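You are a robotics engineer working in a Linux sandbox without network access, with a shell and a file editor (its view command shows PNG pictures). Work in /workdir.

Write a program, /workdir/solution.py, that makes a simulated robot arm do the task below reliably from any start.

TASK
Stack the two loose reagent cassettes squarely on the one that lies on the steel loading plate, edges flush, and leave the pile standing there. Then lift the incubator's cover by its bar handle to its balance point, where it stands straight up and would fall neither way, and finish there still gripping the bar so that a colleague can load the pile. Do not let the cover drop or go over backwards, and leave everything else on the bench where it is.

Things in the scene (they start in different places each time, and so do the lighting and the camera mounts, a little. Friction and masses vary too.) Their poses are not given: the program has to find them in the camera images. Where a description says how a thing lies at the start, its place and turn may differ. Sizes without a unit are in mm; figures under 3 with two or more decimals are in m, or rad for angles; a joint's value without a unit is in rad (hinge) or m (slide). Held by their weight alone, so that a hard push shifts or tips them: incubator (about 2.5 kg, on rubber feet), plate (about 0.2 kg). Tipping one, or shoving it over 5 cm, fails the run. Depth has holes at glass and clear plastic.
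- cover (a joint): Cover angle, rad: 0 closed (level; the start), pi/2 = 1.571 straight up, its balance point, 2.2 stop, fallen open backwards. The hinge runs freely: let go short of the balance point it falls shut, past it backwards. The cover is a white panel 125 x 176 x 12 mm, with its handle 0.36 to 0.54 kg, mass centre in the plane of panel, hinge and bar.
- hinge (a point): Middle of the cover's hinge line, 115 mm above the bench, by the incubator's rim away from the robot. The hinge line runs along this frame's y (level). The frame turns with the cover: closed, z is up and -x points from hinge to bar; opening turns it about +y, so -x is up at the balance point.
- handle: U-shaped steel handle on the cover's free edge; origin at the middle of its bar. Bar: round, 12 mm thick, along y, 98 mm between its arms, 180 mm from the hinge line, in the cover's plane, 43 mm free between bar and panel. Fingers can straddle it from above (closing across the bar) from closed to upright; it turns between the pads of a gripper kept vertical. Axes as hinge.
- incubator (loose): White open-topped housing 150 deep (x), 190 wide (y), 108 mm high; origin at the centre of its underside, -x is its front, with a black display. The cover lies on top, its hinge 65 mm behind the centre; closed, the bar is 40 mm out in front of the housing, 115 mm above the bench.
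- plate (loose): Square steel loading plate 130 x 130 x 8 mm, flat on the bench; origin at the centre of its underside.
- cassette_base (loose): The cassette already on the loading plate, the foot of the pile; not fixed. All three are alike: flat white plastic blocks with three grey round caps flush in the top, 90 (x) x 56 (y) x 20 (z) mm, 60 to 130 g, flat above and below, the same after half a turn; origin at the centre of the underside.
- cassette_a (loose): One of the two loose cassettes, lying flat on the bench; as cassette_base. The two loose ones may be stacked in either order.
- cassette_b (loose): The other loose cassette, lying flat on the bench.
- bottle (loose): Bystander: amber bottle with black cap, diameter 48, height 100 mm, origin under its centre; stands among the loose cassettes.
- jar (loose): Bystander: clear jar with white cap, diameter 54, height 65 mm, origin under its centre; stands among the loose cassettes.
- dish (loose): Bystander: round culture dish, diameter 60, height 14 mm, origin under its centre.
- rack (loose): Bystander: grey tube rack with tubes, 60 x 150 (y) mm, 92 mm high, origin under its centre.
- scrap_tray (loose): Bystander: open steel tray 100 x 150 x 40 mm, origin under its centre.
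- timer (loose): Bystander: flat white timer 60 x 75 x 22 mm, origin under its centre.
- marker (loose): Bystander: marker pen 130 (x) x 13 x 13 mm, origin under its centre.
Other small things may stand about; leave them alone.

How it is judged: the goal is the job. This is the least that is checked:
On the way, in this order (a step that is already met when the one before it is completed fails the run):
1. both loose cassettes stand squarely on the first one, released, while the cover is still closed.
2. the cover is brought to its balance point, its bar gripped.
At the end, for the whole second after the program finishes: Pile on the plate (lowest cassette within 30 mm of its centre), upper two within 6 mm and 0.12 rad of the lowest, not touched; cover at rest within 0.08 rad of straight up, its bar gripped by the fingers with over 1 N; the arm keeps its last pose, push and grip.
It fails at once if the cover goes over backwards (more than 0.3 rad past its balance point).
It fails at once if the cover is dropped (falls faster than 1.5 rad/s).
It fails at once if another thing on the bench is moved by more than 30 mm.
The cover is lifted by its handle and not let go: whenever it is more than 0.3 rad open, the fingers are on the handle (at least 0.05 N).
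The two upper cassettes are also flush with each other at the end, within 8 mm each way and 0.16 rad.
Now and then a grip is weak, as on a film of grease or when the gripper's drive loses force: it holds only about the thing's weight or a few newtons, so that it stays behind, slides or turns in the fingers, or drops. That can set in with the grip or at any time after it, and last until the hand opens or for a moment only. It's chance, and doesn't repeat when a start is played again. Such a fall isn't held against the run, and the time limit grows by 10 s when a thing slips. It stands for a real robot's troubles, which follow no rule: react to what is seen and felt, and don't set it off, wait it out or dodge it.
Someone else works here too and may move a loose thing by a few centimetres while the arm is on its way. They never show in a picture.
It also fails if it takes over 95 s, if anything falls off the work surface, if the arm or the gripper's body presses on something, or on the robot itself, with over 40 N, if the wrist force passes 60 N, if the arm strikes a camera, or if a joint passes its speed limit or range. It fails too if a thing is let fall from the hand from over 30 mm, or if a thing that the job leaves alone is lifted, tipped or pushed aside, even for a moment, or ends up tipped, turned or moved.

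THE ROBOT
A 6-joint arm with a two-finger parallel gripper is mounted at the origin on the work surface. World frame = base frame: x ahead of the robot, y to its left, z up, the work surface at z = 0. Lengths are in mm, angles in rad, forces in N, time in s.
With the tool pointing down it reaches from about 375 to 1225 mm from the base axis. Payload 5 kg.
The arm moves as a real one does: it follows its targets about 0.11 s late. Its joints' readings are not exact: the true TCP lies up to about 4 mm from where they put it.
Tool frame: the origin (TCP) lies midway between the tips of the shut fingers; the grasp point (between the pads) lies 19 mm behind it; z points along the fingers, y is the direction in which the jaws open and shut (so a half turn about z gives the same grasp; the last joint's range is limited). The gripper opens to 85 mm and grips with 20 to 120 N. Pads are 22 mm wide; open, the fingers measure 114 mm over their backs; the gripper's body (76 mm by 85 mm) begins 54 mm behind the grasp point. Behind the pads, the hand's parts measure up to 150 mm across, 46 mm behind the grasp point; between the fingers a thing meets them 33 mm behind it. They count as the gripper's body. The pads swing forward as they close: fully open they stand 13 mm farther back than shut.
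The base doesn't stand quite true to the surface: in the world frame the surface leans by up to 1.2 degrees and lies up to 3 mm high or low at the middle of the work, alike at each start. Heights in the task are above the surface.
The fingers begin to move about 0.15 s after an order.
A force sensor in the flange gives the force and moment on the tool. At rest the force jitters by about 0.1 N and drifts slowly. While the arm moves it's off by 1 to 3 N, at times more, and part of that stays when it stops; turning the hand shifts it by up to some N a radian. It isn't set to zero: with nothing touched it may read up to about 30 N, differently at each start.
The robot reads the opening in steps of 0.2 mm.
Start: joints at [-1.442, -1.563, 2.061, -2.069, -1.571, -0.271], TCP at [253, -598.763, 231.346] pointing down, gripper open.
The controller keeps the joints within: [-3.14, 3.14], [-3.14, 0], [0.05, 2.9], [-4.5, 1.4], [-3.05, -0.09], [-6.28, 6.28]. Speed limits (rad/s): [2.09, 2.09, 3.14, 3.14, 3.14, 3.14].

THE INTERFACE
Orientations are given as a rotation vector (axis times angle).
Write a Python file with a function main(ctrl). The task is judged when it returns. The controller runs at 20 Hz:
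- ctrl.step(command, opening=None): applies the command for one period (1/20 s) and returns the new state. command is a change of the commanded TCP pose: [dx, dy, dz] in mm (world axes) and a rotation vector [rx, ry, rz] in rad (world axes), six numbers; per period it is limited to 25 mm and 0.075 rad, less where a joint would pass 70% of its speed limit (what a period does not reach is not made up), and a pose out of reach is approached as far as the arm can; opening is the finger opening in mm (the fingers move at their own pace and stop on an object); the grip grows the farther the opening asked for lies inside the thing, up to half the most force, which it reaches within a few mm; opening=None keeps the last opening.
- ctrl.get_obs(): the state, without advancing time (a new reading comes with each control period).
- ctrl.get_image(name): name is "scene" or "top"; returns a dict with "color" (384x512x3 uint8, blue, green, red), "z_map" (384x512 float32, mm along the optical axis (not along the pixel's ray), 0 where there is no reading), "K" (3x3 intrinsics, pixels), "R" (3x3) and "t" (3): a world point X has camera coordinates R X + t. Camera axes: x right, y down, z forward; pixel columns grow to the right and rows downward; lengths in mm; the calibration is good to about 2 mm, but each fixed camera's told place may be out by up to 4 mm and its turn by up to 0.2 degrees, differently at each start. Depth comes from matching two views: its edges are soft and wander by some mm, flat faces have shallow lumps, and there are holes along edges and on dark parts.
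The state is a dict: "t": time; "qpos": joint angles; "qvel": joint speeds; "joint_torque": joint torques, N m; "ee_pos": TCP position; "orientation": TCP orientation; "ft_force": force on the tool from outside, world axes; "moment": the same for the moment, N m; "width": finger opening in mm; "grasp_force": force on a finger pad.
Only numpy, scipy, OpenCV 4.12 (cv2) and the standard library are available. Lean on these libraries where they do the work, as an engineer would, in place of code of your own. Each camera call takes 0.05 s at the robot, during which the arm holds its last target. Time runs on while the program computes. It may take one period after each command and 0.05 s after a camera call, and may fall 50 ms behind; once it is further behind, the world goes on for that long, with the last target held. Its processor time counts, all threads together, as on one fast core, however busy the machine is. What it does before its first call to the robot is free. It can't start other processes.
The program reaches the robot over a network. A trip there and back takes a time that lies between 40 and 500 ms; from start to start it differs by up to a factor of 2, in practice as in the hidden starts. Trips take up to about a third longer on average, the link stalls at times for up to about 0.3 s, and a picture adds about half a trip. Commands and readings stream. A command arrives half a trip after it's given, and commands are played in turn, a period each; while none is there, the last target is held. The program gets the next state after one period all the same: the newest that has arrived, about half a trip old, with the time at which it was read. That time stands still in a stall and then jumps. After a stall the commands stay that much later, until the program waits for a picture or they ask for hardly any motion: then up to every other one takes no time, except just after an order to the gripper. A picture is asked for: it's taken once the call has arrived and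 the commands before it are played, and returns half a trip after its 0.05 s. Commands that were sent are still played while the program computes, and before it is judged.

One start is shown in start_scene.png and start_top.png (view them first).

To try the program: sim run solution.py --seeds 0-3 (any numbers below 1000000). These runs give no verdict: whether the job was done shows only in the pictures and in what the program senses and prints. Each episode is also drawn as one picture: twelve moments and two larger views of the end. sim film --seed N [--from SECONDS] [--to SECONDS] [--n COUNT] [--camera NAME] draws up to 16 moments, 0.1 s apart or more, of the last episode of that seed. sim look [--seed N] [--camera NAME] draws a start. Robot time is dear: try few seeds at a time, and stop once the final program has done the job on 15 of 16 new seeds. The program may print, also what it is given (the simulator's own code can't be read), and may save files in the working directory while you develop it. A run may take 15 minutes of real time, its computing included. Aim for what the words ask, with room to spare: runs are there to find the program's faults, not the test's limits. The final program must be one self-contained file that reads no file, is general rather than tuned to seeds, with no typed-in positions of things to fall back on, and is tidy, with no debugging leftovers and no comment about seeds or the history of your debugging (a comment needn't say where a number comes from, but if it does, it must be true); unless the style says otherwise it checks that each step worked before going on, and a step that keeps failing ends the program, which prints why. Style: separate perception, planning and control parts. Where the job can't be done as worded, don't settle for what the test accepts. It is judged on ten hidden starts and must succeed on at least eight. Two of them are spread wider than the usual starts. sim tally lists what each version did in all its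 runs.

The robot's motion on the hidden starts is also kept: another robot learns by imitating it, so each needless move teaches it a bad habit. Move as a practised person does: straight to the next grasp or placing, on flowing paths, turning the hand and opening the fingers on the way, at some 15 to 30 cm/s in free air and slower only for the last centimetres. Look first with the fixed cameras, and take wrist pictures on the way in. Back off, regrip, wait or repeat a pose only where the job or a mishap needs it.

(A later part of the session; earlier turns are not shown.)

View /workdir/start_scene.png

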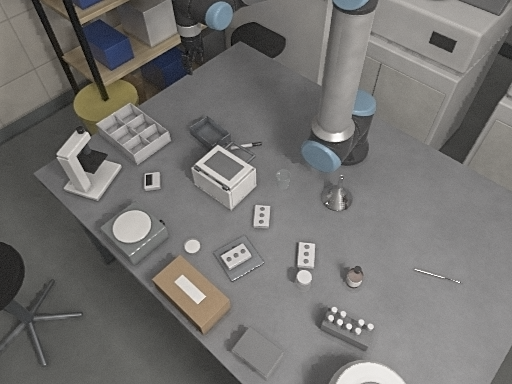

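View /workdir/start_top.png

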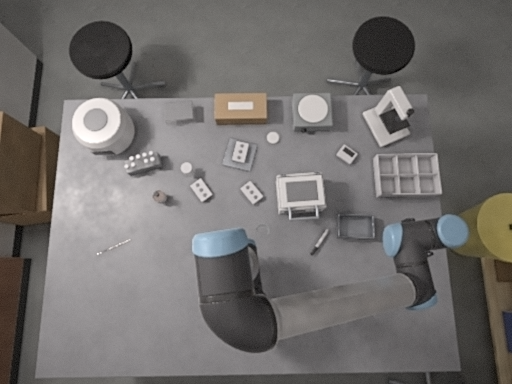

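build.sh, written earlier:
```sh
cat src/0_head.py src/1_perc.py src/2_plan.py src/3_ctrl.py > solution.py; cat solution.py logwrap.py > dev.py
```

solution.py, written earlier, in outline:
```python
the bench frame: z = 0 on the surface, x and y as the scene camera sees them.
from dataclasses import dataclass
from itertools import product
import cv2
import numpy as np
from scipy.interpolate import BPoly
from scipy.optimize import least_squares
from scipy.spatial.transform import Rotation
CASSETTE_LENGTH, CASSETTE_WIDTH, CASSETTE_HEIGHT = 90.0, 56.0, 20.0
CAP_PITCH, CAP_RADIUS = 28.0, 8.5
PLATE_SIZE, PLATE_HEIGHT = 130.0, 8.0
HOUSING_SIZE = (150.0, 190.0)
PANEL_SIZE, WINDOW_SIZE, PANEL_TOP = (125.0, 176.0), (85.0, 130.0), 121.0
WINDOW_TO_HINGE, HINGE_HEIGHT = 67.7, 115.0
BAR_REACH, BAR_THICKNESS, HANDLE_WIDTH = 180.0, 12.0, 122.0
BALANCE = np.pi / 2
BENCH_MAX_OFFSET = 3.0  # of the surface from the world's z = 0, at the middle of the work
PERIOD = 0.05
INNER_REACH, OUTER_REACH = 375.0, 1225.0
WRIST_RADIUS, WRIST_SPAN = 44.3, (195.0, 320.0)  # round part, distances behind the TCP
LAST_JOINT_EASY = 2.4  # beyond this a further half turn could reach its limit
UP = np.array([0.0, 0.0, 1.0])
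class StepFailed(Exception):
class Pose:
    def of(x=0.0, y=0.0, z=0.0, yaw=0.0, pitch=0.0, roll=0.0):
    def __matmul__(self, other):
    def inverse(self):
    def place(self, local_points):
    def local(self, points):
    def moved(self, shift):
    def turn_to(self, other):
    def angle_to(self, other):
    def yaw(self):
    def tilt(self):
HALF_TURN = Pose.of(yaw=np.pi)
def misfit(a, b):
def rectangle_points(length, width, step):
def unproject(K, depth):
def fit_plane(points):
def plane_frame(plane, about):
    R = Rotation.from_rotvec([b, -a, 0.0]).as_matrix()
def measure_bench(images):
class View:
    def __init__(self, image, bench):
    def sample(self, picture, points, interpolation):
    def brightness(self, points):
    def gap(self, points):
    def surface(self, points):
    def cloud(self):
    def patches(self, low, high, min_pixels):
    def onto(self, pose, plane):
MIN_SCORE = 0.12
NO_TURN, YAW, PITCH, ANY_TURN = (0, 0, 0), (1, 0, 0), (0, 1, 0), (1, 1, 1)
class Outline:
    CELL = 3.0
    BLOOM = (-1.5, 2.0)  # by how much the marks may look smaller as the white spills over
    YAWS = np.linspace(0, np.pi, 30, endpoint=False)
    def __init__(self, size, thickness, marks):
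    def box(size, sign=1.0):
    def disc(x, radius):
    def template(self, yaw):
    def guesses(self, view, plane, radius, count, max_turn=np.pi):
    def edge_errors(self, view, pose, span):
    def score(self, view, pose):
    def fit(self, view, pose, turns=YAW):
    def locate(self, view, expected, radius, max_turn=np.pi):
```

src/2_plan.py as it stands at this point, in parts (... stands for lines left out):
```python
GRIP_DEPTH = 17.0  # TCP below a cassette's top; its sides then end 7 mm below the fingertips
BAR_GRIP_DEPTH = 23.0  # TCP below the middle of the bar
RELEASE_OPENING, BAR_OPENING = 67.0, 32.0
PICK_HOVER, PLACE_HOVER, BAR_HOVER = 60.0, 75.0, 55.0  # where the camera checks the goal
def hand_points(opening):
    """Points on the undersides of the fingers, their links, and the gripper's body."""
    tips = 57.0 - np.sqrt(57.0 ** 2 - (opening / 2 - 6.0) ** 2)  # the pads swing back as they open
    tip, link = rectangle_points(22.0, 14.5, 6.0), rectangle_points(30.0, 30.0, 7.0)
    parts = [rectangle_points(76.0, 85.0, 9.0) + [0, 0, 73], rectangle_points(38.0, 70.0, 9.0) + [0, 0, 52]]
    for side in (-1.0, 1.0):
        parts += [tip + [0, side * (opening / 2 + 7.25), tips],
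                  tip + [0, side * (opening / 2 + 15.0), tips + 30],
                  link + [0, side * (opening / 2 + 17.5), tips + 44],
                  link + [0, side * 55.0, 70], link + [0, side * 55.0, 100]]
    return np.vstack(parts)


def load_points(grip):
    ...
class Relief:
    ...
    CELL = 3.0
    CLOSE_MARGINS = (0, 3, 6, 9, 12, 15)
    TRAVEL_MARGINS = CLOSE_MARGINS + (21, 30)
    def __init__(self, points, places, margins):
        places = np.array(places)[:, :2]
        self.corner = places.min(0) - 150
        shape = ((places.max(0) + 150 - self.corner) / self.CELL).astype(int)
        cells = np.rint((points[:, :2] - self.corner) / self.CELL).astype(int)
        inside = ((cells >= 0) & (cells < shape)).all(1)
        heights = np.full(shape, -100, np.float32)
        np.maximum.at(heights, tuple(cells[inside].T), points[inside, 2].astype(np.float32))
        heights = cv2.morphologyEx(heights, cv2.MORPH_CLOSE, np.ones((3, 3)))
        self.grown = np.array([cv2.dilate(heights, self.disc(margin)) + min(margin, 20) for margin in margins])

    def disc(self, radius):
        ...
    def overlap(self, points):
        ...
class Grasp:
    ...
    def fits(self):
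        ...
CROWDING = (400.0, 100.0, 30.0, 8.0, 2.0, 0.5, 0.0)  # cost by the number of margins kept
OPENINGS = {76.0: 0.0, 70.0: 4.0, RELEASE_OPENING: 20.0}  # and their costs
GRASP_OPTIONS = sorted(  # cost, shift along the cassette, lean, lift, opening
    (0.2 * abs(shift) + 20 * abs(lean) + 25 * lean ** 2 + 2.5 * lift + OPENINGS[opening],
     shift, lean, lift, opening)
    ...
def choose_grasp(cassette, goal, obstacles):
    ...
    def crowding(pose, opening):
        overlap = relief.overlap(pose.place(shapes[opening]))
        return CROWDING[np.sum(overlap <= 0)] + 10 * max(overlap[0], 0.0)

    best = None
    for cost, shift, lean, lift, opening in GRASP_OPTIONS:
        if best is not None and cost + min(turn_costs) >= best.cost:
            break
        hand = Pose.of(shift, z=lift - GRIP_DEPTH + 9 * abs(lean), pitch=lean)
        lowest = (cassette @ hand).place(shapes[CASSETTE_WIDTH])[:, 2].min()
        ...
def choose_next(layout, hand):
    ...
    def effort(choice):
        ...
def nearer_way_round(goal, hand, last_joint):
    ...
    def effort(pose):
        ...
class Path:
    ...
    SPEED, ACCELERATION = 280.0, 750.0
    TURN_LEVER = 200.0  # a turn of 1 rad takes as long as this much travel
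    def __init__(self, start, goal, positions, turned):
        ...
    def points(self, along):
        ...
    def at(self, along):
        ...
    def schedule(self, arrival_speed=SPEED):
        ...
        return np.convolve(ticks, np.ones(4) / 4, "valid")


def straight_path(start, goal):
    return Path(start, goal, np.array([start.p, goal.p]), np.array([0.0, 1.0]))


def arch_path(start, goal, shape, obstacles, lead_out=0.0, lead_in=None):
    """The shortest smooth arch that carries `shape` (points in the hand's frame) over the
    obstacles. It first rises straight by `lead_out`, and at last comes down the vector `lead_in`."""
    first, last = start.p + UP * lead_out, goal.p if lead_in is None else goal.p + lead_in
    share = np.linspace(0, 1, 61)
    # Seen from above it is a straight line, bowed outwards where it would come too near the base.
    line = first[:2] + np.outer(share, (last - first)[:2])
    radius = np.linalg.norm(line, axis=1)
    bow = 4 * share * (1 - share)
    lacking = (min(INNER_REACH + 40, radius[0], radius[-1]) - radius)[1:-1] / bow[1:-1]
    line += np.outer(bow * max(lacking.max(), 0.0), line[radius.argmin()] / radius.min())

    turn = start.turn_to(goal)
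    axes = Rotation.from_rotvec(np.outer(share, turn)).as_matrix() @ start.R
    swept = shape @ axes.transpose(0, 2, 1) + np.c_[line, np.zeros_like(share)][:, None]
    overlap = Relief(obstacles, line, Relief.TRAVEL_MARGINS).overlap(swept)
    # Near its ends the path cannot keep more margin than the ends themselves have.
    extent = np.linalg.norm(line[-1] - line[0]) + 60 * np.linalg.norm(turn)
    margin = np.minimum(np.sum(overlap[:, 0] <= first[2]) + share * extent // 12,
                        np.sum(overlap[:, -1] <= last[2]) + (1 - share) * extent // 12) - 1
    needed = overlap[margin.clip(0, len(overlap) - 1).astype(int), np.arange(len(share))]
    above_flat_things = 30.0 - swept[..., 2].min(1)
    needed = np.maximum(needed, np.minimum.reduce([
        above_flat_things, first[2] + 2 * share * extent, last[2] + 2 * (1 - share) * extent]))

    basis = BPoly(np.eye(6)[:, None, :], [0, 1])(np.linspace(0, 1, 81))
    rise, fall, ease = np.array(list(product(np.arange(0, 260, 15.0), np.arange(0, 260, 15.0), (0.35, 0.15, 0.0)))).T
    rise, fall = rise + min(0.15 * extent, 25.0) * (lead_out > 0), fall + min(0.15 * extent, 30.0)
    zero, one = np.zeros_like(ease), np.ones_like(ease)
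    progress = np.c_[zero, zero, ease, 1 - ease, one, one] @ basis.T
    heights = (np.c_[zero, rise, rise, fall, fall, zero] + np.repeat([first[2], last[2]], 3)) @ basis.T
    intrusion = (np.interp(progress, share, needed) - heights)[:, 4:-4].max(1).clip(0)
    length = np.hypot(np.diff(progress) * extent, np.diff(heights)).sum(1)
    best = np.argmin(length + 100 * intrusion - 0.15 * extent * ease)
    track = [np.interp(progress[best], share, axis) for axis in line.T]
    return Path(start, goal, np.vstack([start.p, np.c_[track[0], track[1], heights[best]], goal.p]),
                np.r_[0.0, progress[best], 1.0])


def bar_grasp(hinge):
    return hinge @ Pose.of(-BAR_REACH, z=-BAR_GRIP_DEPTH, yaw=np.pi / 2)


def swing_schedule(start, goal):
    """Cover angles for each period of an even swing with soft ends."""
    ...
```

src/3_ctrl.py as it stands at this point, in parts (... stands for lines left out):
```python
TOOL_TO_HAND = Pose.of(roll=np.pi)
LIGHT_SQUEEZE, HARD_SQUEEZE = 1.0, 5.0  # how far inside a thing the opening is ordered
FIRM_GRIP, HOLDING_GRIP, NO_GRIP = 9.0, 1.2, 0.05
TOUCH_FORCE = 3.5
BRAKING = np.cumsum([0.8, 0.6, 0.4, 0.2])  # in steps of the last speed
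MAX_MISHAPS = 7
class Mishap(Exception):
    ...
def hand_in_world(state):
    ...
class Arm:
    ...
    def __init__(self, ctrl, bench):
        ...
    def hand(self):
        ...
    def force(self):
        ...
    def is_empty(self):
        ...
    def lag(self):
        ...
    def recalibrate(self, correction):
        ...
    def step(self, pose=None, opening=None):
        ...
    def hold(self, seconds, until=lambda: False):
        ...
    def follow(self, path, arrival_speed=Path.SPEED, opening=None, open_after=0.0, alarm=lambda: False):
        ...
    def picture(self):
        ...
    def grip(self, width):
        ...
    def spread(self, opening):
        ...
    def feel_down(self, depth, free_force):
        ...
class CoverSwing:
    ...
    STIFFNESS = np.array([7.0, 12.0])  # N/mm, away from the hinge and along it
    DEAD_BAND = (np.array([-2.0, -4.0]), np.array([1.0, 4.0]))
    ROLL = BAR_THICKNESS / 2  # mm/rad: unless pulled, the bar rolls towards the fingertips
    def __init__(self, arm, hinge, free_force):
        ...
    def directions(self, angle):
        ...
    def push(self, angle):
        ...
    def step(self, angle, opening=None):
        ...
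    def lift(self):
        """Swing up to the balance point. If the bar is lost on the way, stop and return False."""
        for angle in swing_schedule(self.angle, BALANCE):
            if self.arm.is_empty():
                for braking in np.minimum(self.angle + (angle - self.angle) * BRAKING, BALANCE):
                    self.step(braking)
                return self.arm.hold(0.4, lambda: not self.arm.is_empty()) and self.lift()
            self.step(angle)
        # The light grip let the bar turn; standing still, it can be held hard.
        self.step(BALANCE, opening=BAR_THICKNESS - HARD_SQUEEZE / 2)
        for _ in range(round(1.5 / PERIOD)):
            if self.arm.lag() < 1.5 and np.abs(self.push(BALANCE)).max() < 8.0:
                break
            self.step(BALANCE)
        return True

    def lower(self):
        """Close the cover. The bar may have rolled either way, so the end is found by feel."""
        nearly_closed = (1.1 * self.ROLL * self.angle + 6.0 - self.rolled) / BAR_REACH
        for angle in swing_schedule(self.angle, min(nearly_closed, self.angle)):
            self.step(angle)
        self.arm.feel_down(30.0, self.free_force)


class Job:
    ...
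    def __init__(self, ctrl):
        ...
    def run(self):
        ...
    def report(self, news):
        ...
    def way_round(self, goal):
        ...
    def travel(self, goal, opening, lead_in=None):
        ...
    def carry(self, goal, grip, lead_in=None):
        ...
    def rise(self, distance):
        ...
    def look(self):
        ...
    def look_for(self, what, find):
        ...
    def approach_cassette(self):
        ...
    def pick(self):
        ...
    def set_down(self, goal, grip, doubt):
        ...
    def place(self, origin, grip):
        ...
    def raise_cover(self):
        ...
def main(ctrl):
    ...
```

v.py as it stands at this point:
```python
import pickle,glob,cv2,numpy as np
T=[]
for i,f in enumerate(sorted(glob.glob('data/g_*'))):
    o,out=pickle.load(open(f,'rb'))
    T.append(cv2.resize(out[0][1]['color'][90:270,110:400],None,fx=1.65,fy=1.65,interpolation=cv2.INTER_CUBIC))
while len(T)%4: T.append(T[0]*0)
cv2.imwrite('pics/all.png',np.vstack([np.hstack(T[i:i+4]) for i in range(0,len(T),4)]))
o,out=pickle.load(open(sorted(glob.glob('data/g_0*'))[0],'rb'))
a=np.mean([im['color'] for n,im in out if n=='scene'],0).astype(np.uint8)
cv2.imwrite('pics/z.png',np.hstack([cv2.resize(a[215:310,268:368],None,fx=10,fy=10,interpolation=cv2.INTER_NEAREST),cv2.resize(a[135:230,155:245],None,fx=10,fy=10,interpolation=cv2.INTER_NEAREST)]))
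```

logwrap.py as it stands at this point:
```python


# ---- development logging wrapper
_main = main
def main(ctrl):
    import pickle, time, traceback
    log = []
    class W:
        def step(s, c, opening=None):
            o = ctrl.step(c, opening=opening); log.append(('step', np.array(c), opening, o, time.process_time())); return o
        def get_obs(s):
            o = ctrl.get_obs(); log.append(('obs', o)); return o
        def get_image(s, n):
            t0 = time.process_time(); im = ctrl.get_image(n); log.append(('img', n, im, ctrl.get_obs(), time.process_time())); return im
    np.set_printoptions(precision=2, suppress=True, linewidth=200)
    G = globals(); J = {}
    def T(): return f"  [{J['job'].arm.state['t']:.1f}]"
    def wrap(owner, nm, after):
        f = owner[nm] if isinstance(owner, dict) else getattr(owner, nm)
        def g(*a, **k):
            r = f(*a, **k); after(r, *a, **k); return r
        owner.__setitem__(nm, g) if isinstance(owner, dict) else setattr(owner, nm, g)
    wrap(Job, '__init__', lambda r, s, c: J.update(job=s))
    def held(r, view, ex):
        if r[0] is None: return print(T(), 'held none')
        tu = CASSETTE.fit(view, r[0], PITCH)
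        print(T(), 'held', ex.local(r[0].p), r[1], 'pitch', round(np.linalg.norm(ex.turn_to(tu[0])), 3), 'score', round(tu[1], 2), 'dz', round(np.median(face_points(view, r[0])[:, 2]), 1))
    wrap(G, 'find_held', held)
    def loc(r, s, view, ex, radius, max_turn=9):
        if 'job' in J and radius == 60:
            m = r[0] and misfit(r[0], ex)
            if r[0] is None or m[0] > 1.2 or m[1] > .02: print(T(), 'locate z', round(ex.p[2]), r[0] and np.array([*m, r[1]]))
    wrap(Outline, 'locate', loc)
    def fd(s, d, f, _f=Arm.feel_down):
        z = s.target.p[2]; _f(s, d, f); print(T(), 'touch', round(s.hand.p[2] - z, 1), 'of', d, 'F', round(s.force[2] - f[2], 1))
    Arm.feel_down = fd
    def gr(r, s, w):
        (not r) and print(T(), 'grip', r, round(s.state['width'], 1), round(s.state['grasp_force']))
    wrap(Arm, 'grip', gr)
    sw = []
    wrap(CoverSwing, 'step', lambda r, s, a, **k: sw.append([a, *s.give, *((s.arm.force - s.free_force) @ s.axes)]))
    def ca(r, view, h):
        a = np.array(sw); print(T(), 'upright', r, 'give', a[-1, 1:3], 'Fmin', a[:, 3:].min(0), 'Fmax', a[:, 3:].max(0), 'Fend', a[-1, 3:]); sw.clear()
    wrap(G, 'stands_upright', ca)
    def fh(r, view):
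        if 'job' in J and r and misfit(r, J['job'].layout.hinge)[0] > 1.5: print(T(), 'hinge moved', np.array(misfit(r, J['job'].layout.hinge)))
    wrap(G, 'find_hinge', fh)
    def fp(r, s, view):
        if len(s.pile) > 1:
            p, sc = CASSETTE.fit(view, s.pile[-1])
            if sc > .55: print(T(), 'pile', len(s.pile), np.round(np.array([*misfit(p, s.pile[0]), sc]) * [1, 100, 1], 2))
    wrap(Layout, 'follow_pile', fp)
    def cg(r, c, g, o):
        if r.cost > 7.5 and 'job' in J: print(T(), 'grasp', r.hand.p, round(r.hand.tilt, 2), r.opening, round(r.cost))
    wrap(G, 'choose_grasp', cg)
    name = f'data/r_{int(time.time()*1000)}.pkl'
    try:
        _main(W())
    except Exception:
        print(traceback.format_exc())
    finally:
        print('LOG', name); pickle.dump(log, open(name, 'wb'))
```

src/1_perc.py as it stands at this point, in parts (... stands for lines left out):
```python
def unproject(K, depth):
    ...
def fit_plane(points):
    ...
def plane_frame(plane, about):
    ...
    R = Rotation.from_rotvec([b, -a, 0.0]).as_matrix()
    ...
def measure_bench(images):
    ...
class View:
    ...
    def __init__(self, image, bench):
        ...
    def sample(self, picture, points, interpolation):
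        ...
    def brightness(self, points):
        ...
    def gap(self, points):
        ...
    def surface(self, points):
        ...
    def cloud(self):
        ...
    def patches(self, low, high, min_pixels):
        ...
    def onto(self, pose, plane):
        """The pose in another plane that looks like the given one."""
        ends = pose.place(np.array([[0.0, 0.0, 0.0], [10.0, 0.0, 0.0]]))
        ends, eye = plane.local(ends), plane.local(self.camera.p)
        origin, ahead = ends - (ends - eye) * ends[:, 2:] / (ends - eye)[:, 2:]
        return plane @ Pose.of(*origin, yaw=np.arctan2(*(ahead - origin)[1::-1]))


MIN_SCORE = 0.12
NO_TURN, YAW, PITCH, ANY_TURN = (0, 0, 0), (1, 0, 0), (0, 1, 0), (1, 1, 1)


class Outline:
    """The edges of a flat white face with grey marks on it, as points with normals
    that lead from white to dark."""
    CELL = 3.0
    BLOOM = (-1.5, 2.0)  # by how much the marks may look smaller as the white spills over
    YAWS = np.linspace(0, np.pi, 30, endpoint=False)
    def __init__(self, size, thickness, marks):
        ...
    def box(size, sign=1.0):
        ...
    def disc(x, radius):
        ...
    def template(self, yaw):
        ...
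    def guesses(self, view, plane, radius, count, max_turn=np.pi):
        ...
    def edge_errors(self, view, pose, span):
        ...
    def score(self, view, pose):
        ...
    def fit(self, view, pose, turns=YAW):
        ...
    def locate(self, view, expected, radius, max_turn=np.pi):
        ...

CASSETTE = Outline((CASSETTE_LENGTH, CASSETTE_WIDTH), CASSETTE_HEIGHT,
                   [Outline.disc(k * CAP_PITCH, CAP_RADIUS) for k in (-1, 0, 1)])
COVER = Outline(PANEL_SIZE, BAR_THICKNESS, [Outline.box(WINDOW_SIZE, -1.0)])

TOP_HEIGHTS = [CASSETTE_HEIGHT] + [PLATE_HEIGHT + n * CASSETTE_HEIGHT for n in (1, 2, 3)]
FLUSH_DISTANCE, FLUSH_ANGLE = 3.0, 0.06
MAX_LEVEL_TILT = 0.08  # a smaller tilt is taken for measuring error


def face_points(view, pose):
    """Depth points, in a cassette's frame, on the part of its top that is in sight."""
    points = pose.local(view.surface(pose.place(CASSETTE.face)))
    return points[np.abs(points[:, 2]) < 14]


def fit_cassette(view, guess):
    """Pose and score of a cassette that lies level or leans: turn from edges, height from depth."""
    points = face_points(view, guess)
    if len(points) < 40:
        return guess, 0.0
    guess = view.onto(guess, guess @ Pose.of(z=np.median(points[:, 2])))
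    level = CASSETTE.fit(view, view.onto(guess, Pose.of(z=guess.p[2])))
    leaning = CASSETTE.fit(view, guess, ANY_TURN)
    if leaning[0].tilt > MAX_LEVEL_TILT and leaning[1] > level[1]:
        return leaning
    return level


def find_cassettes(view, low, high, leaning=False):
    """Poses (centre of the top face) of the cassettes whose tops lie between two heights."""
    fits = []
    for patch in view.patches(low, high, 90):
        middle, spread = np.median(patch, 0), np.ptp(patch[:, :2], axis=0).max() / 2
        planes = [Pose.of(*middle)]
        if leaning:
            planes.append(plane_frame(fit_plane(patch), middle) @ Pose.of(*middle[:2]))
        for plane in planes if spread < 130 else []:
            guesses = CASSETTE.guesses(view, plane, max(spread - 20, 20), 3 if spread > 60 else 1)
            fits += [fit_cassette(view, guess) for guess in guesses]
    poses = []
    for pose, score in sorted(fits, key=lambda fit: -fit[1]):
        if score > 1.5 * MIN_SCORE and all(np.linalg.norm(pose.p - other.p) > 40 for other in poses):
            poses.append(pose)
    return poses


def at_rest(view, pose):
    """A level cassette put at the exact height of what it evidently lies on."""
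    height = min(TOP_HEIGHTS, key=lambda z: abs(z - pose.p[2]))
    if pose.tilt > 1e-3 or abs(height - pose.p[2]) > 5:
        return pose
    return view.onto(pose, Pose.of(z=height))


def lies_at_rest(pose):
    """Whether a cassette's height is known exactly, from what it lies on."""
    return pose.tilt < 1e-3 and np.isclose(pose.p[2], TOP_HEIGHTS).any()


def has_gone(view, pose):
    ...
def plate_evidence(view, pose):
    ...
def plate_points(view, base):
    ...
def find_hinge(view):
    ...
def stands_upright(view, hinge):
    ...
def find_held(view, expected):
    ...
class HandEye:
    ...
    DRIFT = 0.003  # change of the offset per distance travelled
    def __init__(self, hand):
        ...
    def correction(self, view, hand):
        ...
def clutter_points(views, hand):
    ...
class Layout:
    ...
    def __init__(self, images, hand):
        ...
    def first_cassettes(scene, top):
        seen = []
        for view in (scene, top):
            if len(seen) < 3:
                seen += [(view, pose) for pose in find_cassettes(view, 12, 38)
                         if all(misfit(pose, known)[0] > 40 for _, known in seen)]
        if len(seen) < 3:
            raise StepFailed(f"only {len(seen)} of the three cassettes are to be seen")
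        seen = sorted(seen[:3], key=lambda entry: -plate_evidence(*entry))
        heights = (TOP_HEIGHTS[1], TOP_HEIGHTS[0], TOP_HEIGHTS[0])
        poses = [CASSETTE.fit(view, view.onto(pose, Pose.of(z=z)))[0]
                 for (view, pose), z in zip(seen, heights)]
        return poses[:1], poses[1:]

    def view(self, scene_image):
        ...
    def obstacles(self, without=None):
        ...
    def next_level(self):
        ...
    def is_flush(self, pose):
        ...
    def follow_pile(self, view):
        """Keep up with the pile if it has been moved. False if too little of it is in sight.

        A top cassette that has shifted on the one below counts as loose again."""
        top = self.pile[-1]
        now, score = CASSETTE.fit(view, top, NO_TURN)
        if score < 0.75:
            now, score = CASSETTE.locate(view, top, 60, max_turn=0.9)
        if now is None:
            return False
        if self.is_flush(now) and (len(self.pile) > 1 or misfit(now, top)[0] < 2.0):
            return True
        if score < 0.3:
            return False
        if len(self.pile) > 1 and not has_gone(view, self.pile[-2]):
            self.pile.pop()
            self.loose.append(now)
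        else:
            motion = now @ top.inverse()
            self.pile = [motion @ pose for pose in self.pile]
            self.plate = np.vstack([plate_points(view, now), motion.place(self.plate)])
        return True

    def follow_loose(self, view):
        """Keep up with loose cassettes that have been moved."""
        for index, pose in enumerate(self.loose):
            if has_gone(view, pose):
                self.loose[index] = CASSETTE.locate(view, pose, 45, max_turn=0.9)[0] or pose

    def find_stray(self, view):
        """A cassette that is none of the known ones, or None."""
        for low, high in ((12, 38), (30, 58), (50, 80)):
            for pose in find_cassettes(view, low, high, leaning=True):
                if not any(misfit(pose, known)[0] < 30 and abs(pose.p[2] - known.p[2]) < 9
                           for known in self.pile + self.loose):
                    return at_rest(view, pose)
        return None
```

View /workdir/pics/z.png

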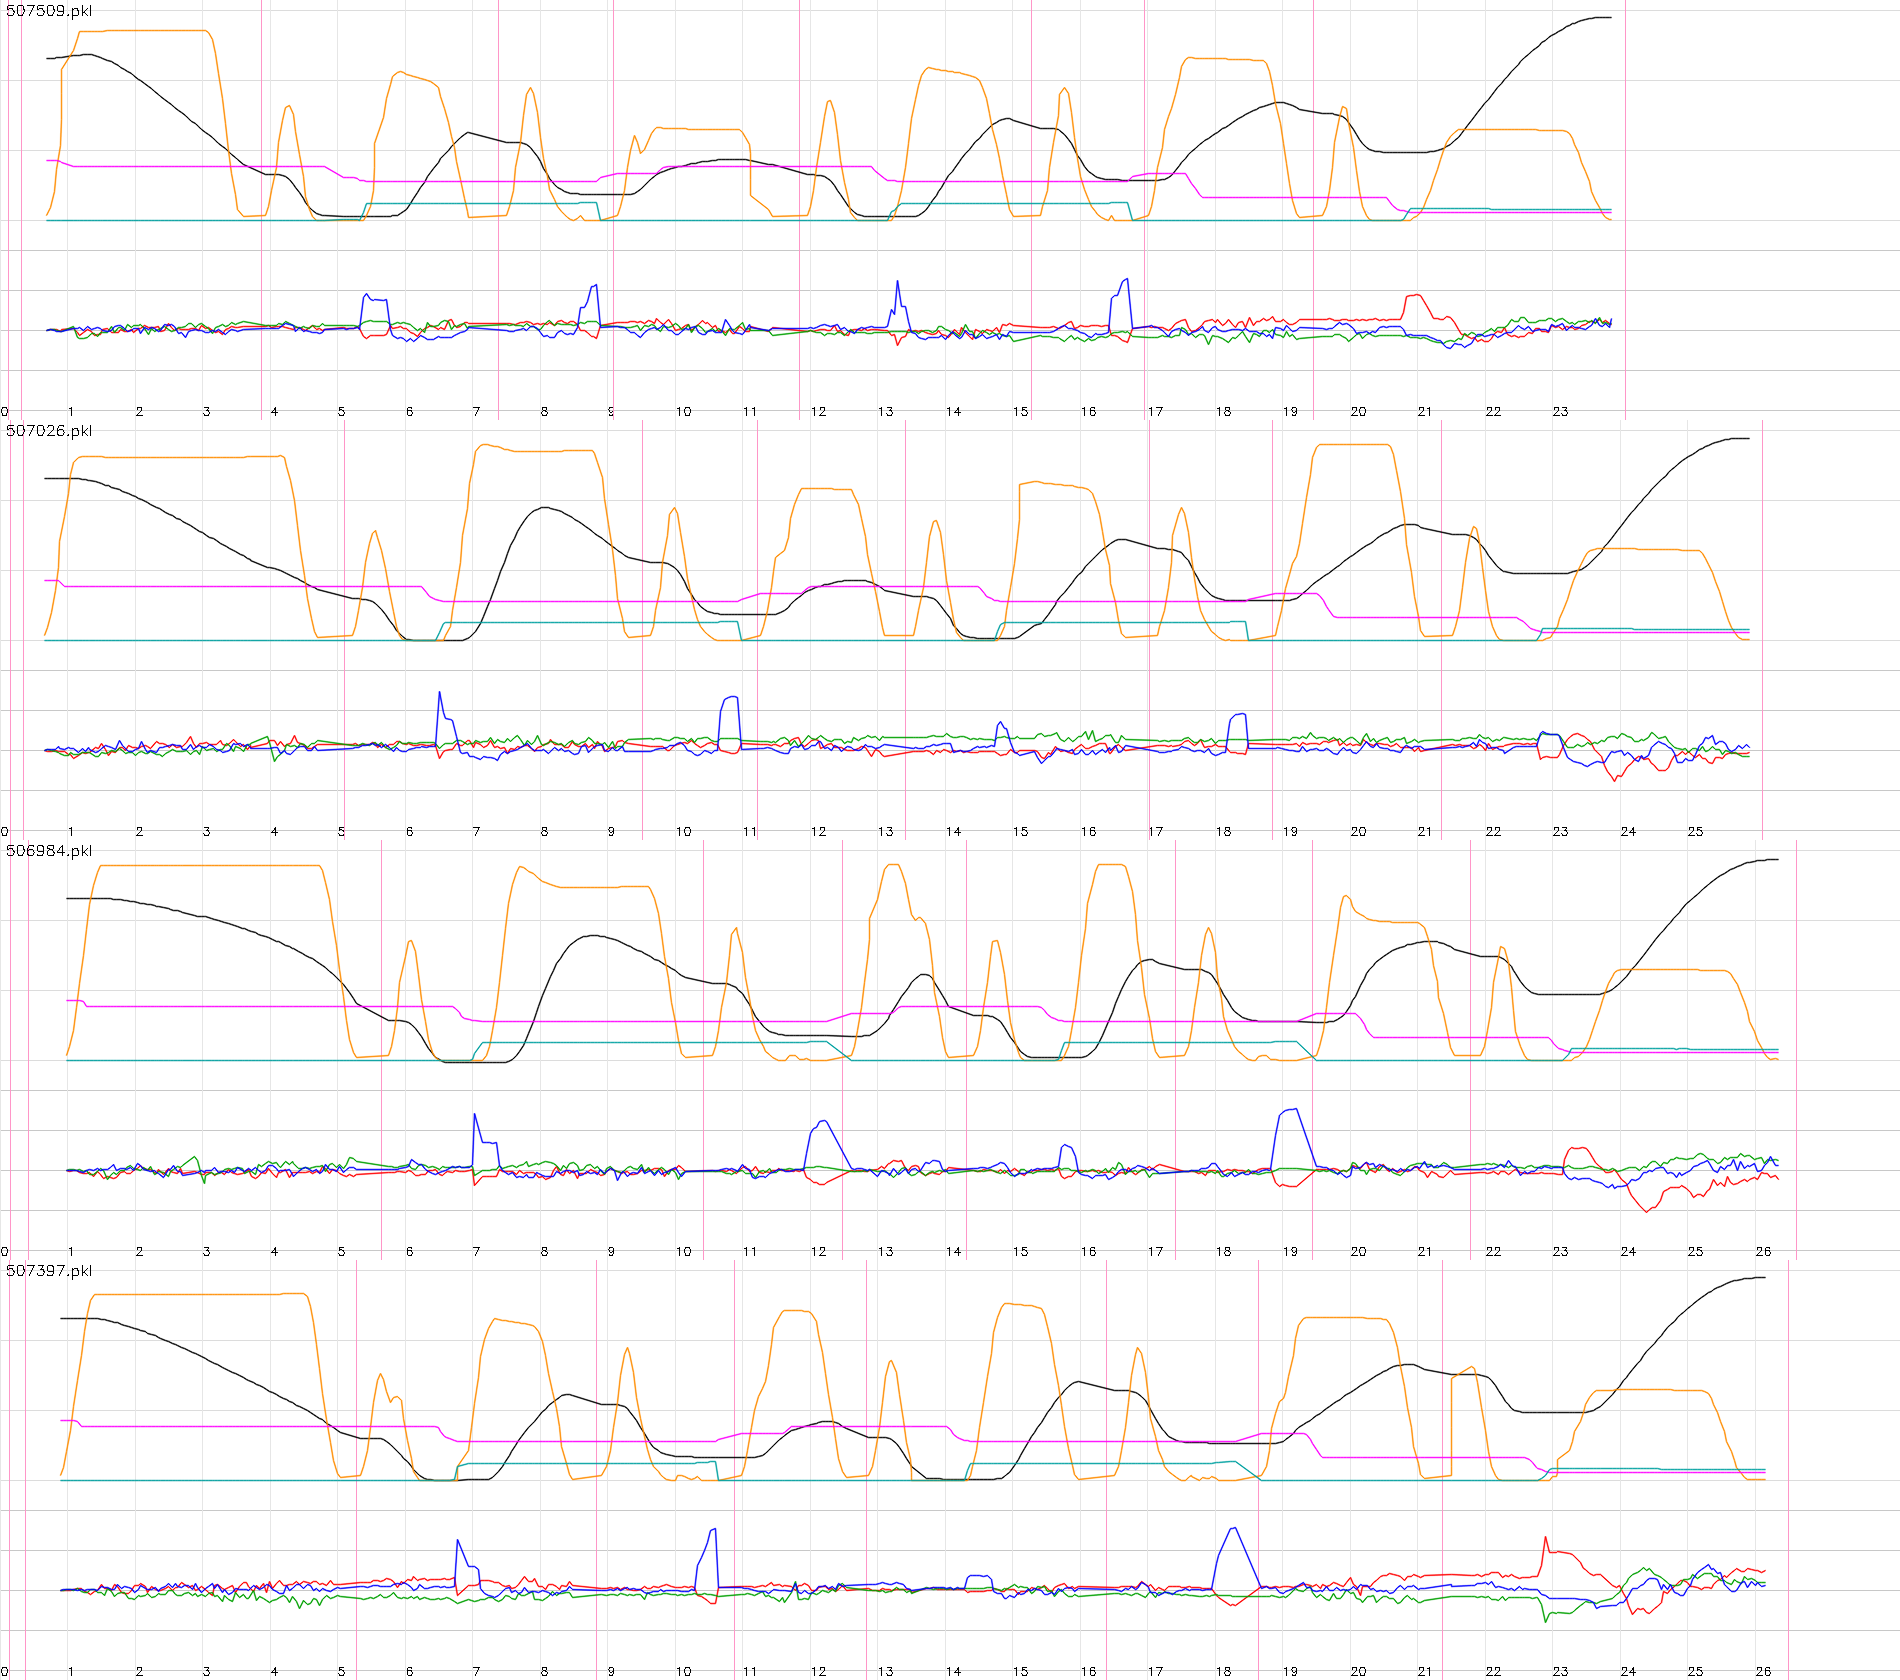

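```bash
cd /workdir; python3 - <<'E'
s=open('src/2_plan.py').read()
a=s.index("def arch_path"); b=s.index("def bar_grasp")
s=s[:a]+'''def ground_track(first, last, share):
    """A straight line seen from above, bowed outwards where it would come too near the base."""
    line = first[:2] + np.outer(share, (last - first)[:2])
    radius, bow = np.linalg.norm(line, axis=1), 4 * share * (1 - share)
    lacking = (min(INNER_REACH + 40, radius[0], radius[-1]) - radius)[1:-1] / bow[1:-1]
    return line + np.outer(bow * max(lacking.max(), 0.0), line[radius.argmin()] / radius.min())


def lowest_heights(swept, relief, distance, first_z, last_z):
    """How high a shape must be at each distance along its track to clear everything."""
    overlap, remaining = relief.overlap(swept), distance[-1] - distance
    # Near its ends a path cannot keep more margin than the ends themselves have.
    margin = np.minimum(np.sum(overlap[:, 0] <= first_z) + distance // 14,
                        np.sum(overlap[:, -1] <= last_z) + remaining // 14) - 1
    over_obstacles = overlap[margin.clip(0, len(overlap) - 1).astype(int), np.arange(len(distance))]
    over_flat_things = np.minimum.reduce(
        [30.0 - swept[..., 2].min(1), first_z + 2 * distance, last_z + 2 * remaining])
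    return np.maximum(over_obstacles, over_flat_things)


BEZIER = BPoly(np.eye(6)[:, None, :], [0, 1])(np.linspace(0, 1, 81)).T
ARCH_SIDES = [(height, height * crown) for height in np.arange(0, 250, 20.0) for crown in (1.0, 0.5)]
ARCHES = np.array([(*rise, *fall[::-1], ease)  # heights of the inner control points, and roundness
                   for rise, fall, ease in product(ARCH_SIDES, ARCH_SIDES, (0.35, 0.15, 0.0))])


def arch_path(start, goal, shape, obstacles, lead_out=0.0, lead_in=None):
    """The shortest smooth arch that carries `shape` (points in the hand's frame) over the obstacles.

    It first rises straight by `lead_out`, and at last comes down the vector `lead_in`."""
    first, last = start.p + UP * lead_out, goal.p if lead_in is None else goal.p + lead_in
    share, turn = np.linspace(0, 1, 61), start.turn_to(goal)
    track = ground_track(first, last, share)
    axes = Rotation.from_rotvec(np.outer(share, turn)).as_matrix() @ start.R
    swept = shape @ axes.transpose(0, 2, 1) + np.c_[track, 0 * share][:, None]
    extent = np.linalg.norm(track[-1] - track[0]) + 60 * np.linalg.norm(turn)
    relief = Relief(obstacles, track, Relief.TRAVEL_MARGINS)
    needed = lowest_heights(swept, relief, share * extent, first[2], last[2])

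    ease, rounding = ARCHES[:, 4:], min(0.15 * extent, 30.0)
    progress = (ease * [0, 0, 1, -1, 0, 0] + [0, 0, 0, 1, 1, 1]) @ BEZIER
    lifts = ARCHES[:, :4] + rounding * np.repeat([lead_out > 0, True], 2)
    heights = (np.pad(lifts, ((0, 0), (1, 1))) + np.repeat([first[2], last[2]], 3)) @ BEZIER
    intrusion = (np.interp(progress, share, needed) - heights)[:, 4:-4].max(1).clip(0)
    length = np.hypot(np.diff(progress) * extent, np.diff(heights)).sum(1)
    best = np.argmin(length + 100 * intrusion - 0.15 * extent * ease[:, 0])
    x, y = (np.interp(progress[best], share, axis) for axis in track.T)
    return Path(start, goal, np.vstack([start.p, np.c_[x, y, heights[best]], goal.p]),
                np.r_[0.0, progress[best], 1.0])


'''+s[b:]
open('src/2_plan.py','w').write(s)
s=open('src/3_ctrl.py').read()
s=s.replace('''            self.step(angle)
        # The light grip let the bar turn; standing still, it can be held hard.
        self.step(BALANCE, opening=BAR_THICKNESS - HARD_SQUEEZE / 2)
''','''            # The grip stays light while the bar must turn in it, and tightens as it arrives.
            tight = min(self.arm.opening, BAR_THICKNESS - HARD_SQUEEZE / 2)
            self.step(angle, tight if angle > BALANCE - 0.05 else None)
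''')
open('src/3_ctrl.py','w').write(s)
E
sed -i 's/= 67.7,/= 68.0,/' src/0_head.py; sh build.sh; python3 t3.py | grep apex | awk '{printf "%s/%s/%s  ", $(NF-4),$(NF-2),$NF}'; echo
cat > inject.py <<'E'

# ---- development fault injection: the fingers open by themselves for a moment
_main2 = main
def main(ctrl):
    o0 = ctrl.get_obs(); rng = np.random.default_rng(int(abs(o0['ft_force'][0]) * 1e4))
    class F:
        want = 85.; n = 0; grips = 0; left = 0; held = False
        def step(s, c, opening=None):
            if opening is not None: s.want = opening
            g = ctrl.get_obs()['grasp_force'] > 10
            if g and not s.held and not s.left and s.fresh:
                s.grips += 1; s.n = 0; s.fresh = False; s.plan = PLAN(rng, s.grips, s.want)
            if s.want > 60 or 25 < s.want < 50: s.fresh = True; s.plan = None; s.left = 0
            s.held = g; s.n += 1
            if s.plan and s.n == s.plan[0]:
                s.left = s.plan[1] + 1; print('   INJECT', round(ctrl.get_obs()['t'], 1), s.plan, ctrl.get_obs()['ee_pos'].round())
            if s.left:
                s.left -= 1; opening = s.plan[2] if s.left else s.want
            return ctrl.step(c, opening=opening)
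        fresh = True; plan = None
        get_obs = staticmethod(ctrl.get_obs); get_image = staticmethod(ctrl.get_image)
    _main2(F())
E
cat dev.py inject.py > inj.py; cat >> inj.py <<'E'
def PLAN(rng, k, want):
    if want > 50 and k in (1, 3): return (int(rng.integers(8, 42)), 8, 58.)
E
sim run inj.py --seeds 14-15
```

```text
136/1.95/0.033  121/1.75/0.058  121/1.9/0.025  133/2.45/0.048  122/2.1/0.046  121/1.7/0.06  138/2.55/0.04  138/2.5/0.059  122/2.1/0.044  121/1.7/0.048  121/1.65/0.033  128/2.2/0.071  122/2.05/0.023  121/1.55/0.037  122/1.6/0.026  121/1.8/0.048  122/2.4/0.024  121/1.75/0.071  163/3.0/0.037  120/1.4/0.061  121/1.6/0.044  121/1.65/0.071  163/2.7/0.034  121/1.85/0.048  121/1.65/0.036  128/2.15/0.06  121/1.4/0.028  129/2.15/0.057  121/1.8/0.04  120/1.45/0.07  122/2.4/0.051  122/2.1/0.06  121/1.8/0.032  119/1.4/0.06  121/1.85/0.025  138/2.05/0.059  
seed 14: ran (33.17 s, 1.51 s of it while the program computed)
  peaks (forces smoothed over 0.04 s; joint_speed as a share of its limit): {'wrist_N': 17.3, 'joint_speed': 0.37}
  printed:
       INJECT 7.8 (29, 8, 58.0) [585. 130. 126.]
    8.3 s: the cassette has slipped out of the hand
    8.5 s: the lost cassette is out of sight
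      [9.8] grasp [ 28.   0. -17.] 0.0 76.0 10
      [13.4] held [ 0.81  0.46 -0.  ] True pitch 0.017 score 0.5 dz 1.5
      [16.7] touch -8.5 of 17.0 F 7.7
    17.2 s: cassette stacked, 1.1 mm off
      [19.2] pile 2 [1.21 0.5  0.85]
       INJECT 21.1 (12, 8, 58.0) [567. 172.  10.]
    21.8 s: the cassette has slipped out of the hand
      [22.2] pile 2 [1.15 0.73 0.57]
      [25.8] locate z 48 [1.21 0.   0.6 ]
      [25.8] pile 2 [1.18 0.71 0.6 ]
      [25.8] held [-0.12  1.16 -0.  ] True pitch 0.029 score 0.27 dz 0.9
      [27.2] touch -0.1 of 4.2 F 6.3
    27.7 s: cassette stacked, 0.4 mm off
      [30.3] pile 3 [0.33 0.2  0.85]
    Traceback (most recent call last):
      File "/workdir/inj.py", line 1267, in main
        _main(W())
        ~~~~~^^^^^
      File "/workdir/inj.py", line 1207, in main
        Job(ctrl).run()
        ~~~~~~~~~~~~~^^
      File "/workdir/inj.py", line 1031, in run
        self.raise_cover()
        ~~~~~~~~~~~~~~~~^^
      File "/workdir/inj.py", line 1191, in raise_cover
        arrived = swing.lift()
      File "/workdir/inj.py", line 1000, in lift
        self.step(angle, tight if angle > BALANCE - 0.05 else None)
        ~~~~~~~~~^^^^^^^^^^^^^^^^^^^^^^^^^^^^^^^^^^^^^^^^^^^^^^^^^^
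      File "/workdir/inj.py", line 1230, in g
        r = f(*a, **k); after(r, *a, **k); return r
                        ~~~~~^^^^^^^^^^^^
    TypeError: main.<locals>.<lambda>() takes 3 positional arguments but 4 were given
    
    LOG data/r_1799221596922.pkl
seed 15: stopped at 10.92 s: the arm or the gripper's body pressed on something with over 40 N (gripper body/arm wrist3 on rack_c1) (10.92 s, 0.81 s of it while the program computed)
  peaks (forces smoothed over 0.04 s; joint_speed as a share of its limit): {'wrist_N': 108.44, 'joint_speed': 0.48}
  printed:
      [0.7] grasp [-10.   0. -17.] 0.0 70.0 20
       INJECT 6.9 (26, 8, 58.0) [563.  73. 111.]
    7.5 s: the cassette has slipped out of the hand
    7.8 s: the lost cassette is out of sight
      [9.2] locate z 28 None
    LOG data/r_1799221597026.pkl
seed 14 drawn, picture: /workdir/pics/film_38_14.png
seed 15 drawn, picture: /workdir/pics/film_38_15.png
2 run
```

```bash
cd /workdir; sed -i 's/lambda r, s, a, \*\*k: sw/lambda r, s, a, *b, **k: sw/' logwrap.py; wc -l src/*; grep -n '^def \|^class ' solution.py | awk '{print $2}' | sort | uniq -d; sim film --seed 15 --from 6.5 --to 10.9 --n 12; python3 - <<'E'
import pickle,glob
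from solution import *
np.set_printoptions(precision=2,suppress=True,linewidth=200)
L=pickle.load(open('data/r_1799221597026.pkl','rb')); I=[e for e in L if e[0]=='img']
lay=Layout({e[1]:e[2] for e in I[:2]},hand_in_world(I[0][3])); print([p.p for p in lay.pile+lay.loose])
lay.loose=[max(lay.loose,key=lambda p:p.p[1])]; T=[]
for e in I[3:]:
    v=lay.view(e[2]); p=lay.find_stray(v); print(e[3]['t'],p and (p.p,p.tilt,CASSETTE.score(v,p)))
    for b in((12,38),(30,58),(50,80)): print(b,[(q.p,round(q.tilt,2),round(CASSETTE.score(v,q),2)) for q in find_cassettes(v,*b,True)])
    T.append(cv2.resize(e[2]['color'][190:370,200:400],None,fx=4.5,fy=4.5,interpolation=cv2.INTER_CUBIC))
cv2.imwrite('pics/z.png',np.hstack(T))
E
```

View /workdir/pics/z.png

```text
   97 src/0_head.py
  509 src/1_perc.py
  232 src/2_plan.py
  371 src/3_ctrl.py
 1209 total
picture: /workdir/pics/part_0_15.png
[array([591.88, 115.6 ,  28.  ]), array([483.45, -16.34,  20.  ]), array([581.17, 391.25,  20.  ])]
7.5417 None
(12, 38) [(array([580.64, 391.02,  18.79]), np.float64(0.0), np.float64(0.77)), (array([592.92, 115.34,  28.62]), np.float64(0.0), np.float64(0.36))]
(30, 58) []
(50, 80) []
7.8333 None
(12, 38) [(array([581.05, 391.19,  19.71]), np.float64(0.0), np.float64(0.89)), (array([595.19, 130.81,  35.91]), np.float64(1.24), np.float64(0.2))]
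(30, 58) []
(50, 80) []
9.15 (array([589.74, 145.74,  15.22]), np.float64(1.4177363618709875), np.float64(0.35079675667673016))
(12, 38) [(array([581.28, 391.19,  20.33]), np.float64(0.0), np.float64(0.78)), (array([589.74, 145.74,  15.22]), np.float64(1.42), np.float64(0.35))]
(30, 58) [(array([581.47, 105.58,  49.  ]), np.float64(0.0), np.float64(0.58))]
(50, 80) []
```

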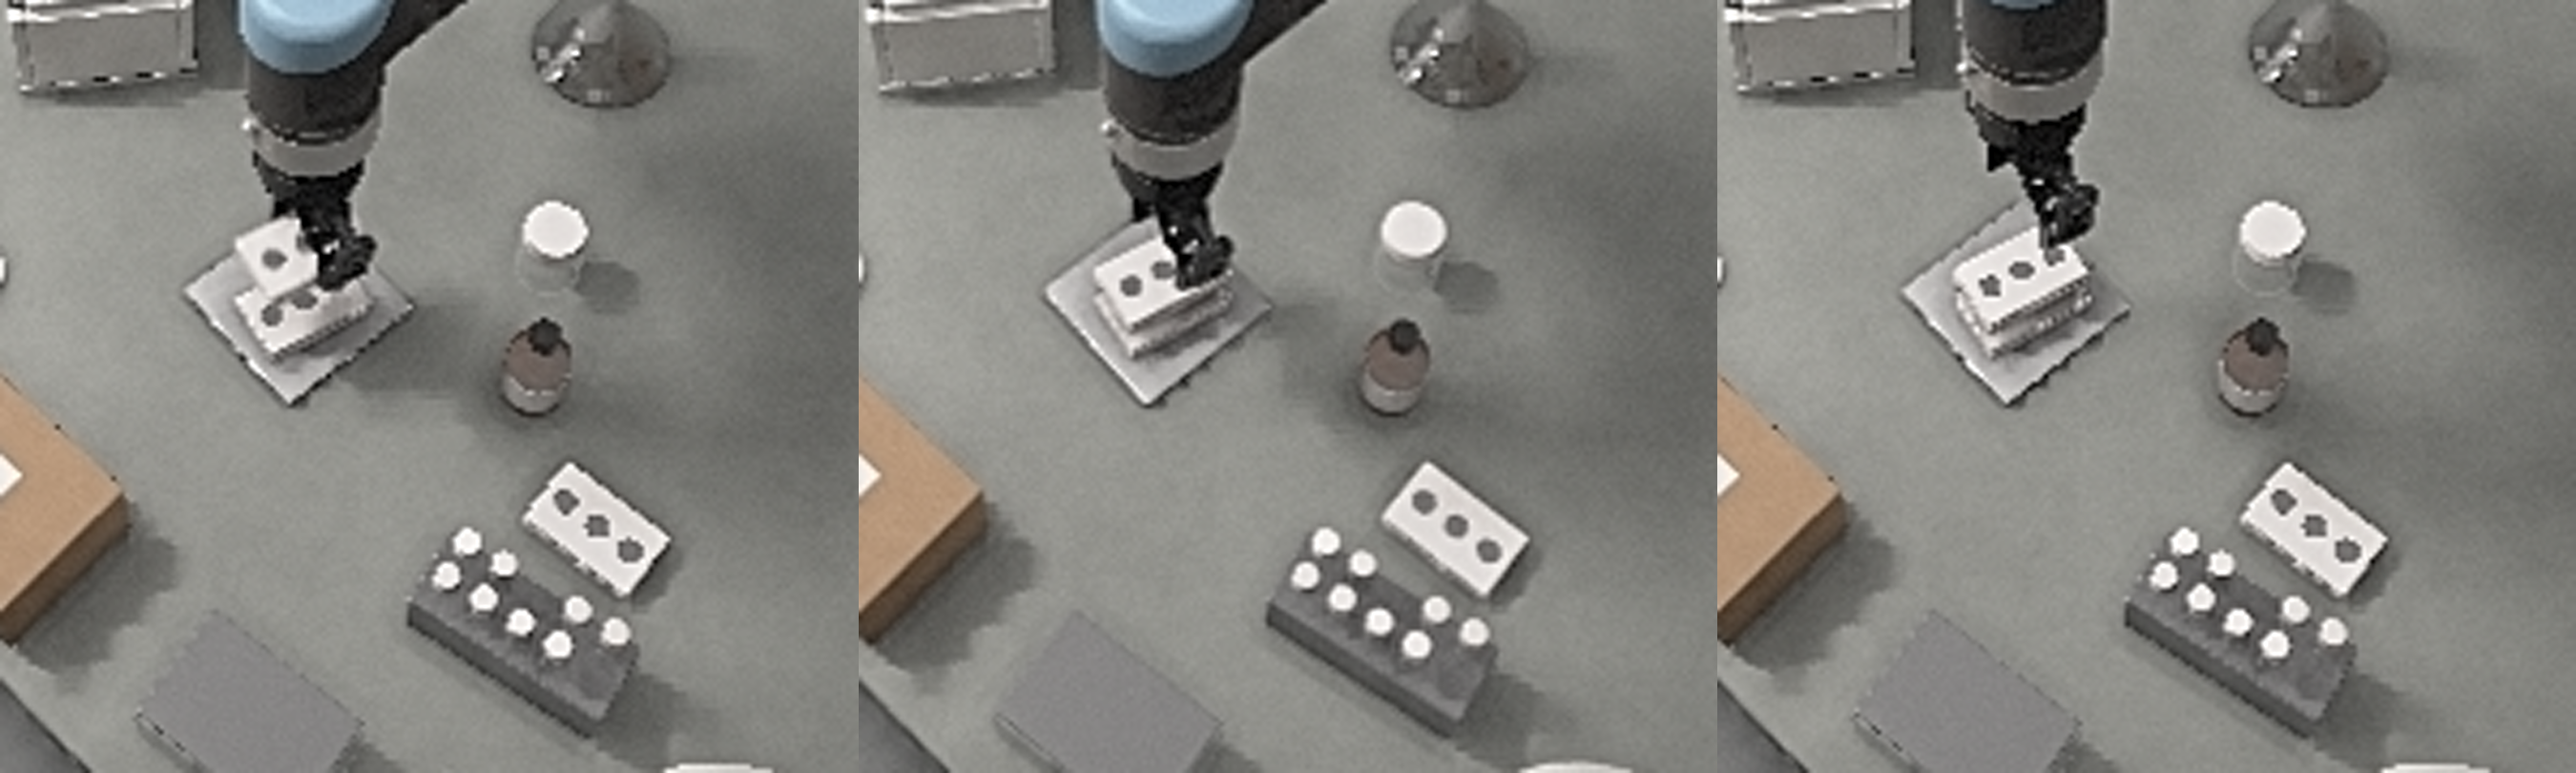

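```bash
cd /workdir; python3 - <<'E'
s=open('src/1_perc.py').read()
a=s.index("def fit_cassette"); b=s.index("def at_rest")
s=s[:a]+'''def fit_cassette(view, guess):
    """Pose and score of a cassette that lies level or leans: turn from edges, height from depth."""
    points = face_points(view, guess)
    if len(points) < 40:
        return guess, 0.0
    guess = view.onto(guess, guess @ Pose.of(z=np.median(points[:, 2])))
    level, level_score = CASSETTE.fit(view, view.onto(guess, Pose.of(z=guess.p[2])))
    leaning, score = CASSETTE.fit(view, guess, ANY_TURN)
    if not MAX_LEVEL_TILT < leaning.tilt < MAX_LEAN or score < level_score + 0.04:
        return level, level_score
    points = face_points(view, leaning)
    if len(points) < 40 or np.median(np.abs(points[:, 2])) > 4.0:
        return level, level_score
    return view.onto(leaning, leaning @ Pose.of(z=np.median(points[:, 2]))), score


def find_cassettes(view, bands, may_lean=False):
    """Poses of the cassettes whose tops lie in some bands of height, the clearest first."""
    fits = []
    for patch in (patch for band in bands for patch in view.patches(*band, min_pixels=60)):
        middle, spread = np.median(patch, 0), np.ptp(patch[:, :2], axis=0).max() / 2
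        if spread > 130:
            continue
        slope = plane_frame(fit_plane(patch), middle) @ Pose.of(*middle[:2])
        for plane in [Pose.of(*middle)] + [slope] * (may_lean and 0.12 < slope.tilt < MAX_LEAN):
            guesses = CASSETTE.guesses(view, plane, max(spread - 15, 30), 3 if spread > 60 or may_lean else 1)
            fits += [fit_cassette(view, guess) for guess in guesses]
    poses = []
    for pose, score in sorted(fits, key=lambda fit: -fit[1]):
        if score > CLEAR_SCORE and not any(overlap(pose, other) for other in poses):
            poses.append(pose)
    return poses


def overlap(a, b):
    """Whether two cassette poses claim the same room."""
    return misfit(a, b)[0] < CASSETTE_WIDTH - 10 and abs(a.p[2] - b.p[2]) < CASSETTE_HEIGHT / 2


'''+s[b:]
a=s.index("    def find_stray")
s=s[:a]+'''    def find_stray(self, view):
        """A cassette that is none of the known ones, or None."""
        for pose in find_cassettes(view, ((12, 38), (22, 48), (38, 58), (56, 80)), may_lean=True):
            if not any(overlap(pose, known) for known in self.pile + self.loose):
                return at_rest(view, pose)
        return None

'''
s=s.replace("find_cassettes(view, 12, 38)","find_cassettes(view, [(12, 38)])")
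s=s.replace("MIN_SCORE = 0.12\n","MIN_SCORE, CLEAR_SCORE = 0.12, 0.3\n").replace("if score < 0.3:","if score < CLEAR_SCORE:")
s=s.replace("MAX_LEVEL_TILT = 0.08 ","MAX_LEAN = 0.55\nMAX_LEVEL_TILT = 0.08 ")
open('src/1_perc.py','w').write(s)
s=open('src/2_plan.py').read()
s=s.replace('''    for side in (-1.0, 1.0):
        parts +=''','''    parts += [Outline.disc(0.0, WRIST_RADIUS)[0] + UP * height for height in (110, 160, 210, 260)]
    for side in (-1.0, 1.0):
        parts +=''').replace("their links, and the gripper's body","their links, the gripper's body and the wrist")
s=s.replace("places.min(0) - 150","places.min(0) - 190").replace("places.max(0) + 150","places.max(0) + 190")
s=s.replace('''        lowest = (cassette @ hand)''','''        if (cassette @ hand).tilt > MAX_LEAN + 0.05:
            continue
        lowest = (cassette @ hand)''')
open('src/2_plan.py','w').write(s)
E
sh build.sh; cat > t7.py <<'E'
import pickle,glob,time,sys
from solution import *
np.set_printoptions(precision=1,suppress=True,linewidth=200)
for f in sys.argv[1:]:
    L=pickle.load(open(f,'rb')); I=[e for e in L if e[0]=='img']
    lay=Layout({e[1]:e[2] for e in I[:2]},hand_in_world(I[0][3])); print(f,[p.p for p in lay.pile+lay.loose])
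    for e in I[2:]:
        v=lay.view(e[2]); t0=time.process_time(); r=find_cassettes(v,((12,38),(22,48),(38,58),(56,80)),True)
        print(' ',round(e[3]['t'],1),round(time.process_time()-t0,2),[f"{q.p} t{q.tilt:.2f} s{CASSETTE.score(v,q):.2f}" for q in r])
E
python3 t7.py data/r_1799221597026.pkl data/r_1799221596922.pkl data/r_1799221507397.pkl
```

```text
data/r_1799221597026.pkl [array([591.9, 115.6,  28. ]), array([483.4, -16.3,  20. ]), array([581.2, 391.3,  20. ])]
Traceback (most recent call last):
  File "/workdir/t7.py", line 8, in <module>
    v=lay.view(e[2]); t0=time.process_time(); r=find_cassettes(v,((12,38),(22,48),(38,58),(56,80)),True)
                                                ~~~~~~~~~~~~~~^^^^^^^^^^^^^^^^^^^^^^^^^^^^^^^^^^^^^^^^^^
  File "/workdir/solution.py", line 370, in find_cassettes
    for plane in [Pose.of(*middle)] + [slope] * (may_lean and 0.12 < slope.tilt < MAX_LEAN):
                                      ~~~~~~~~^~~~~~~~~~~~~~~~~~~~~~~~~~~~~~~~~~~~~~~~~~~~~
TypeError: can't multiply sequence by non-int of type 'numpy.bool'
```

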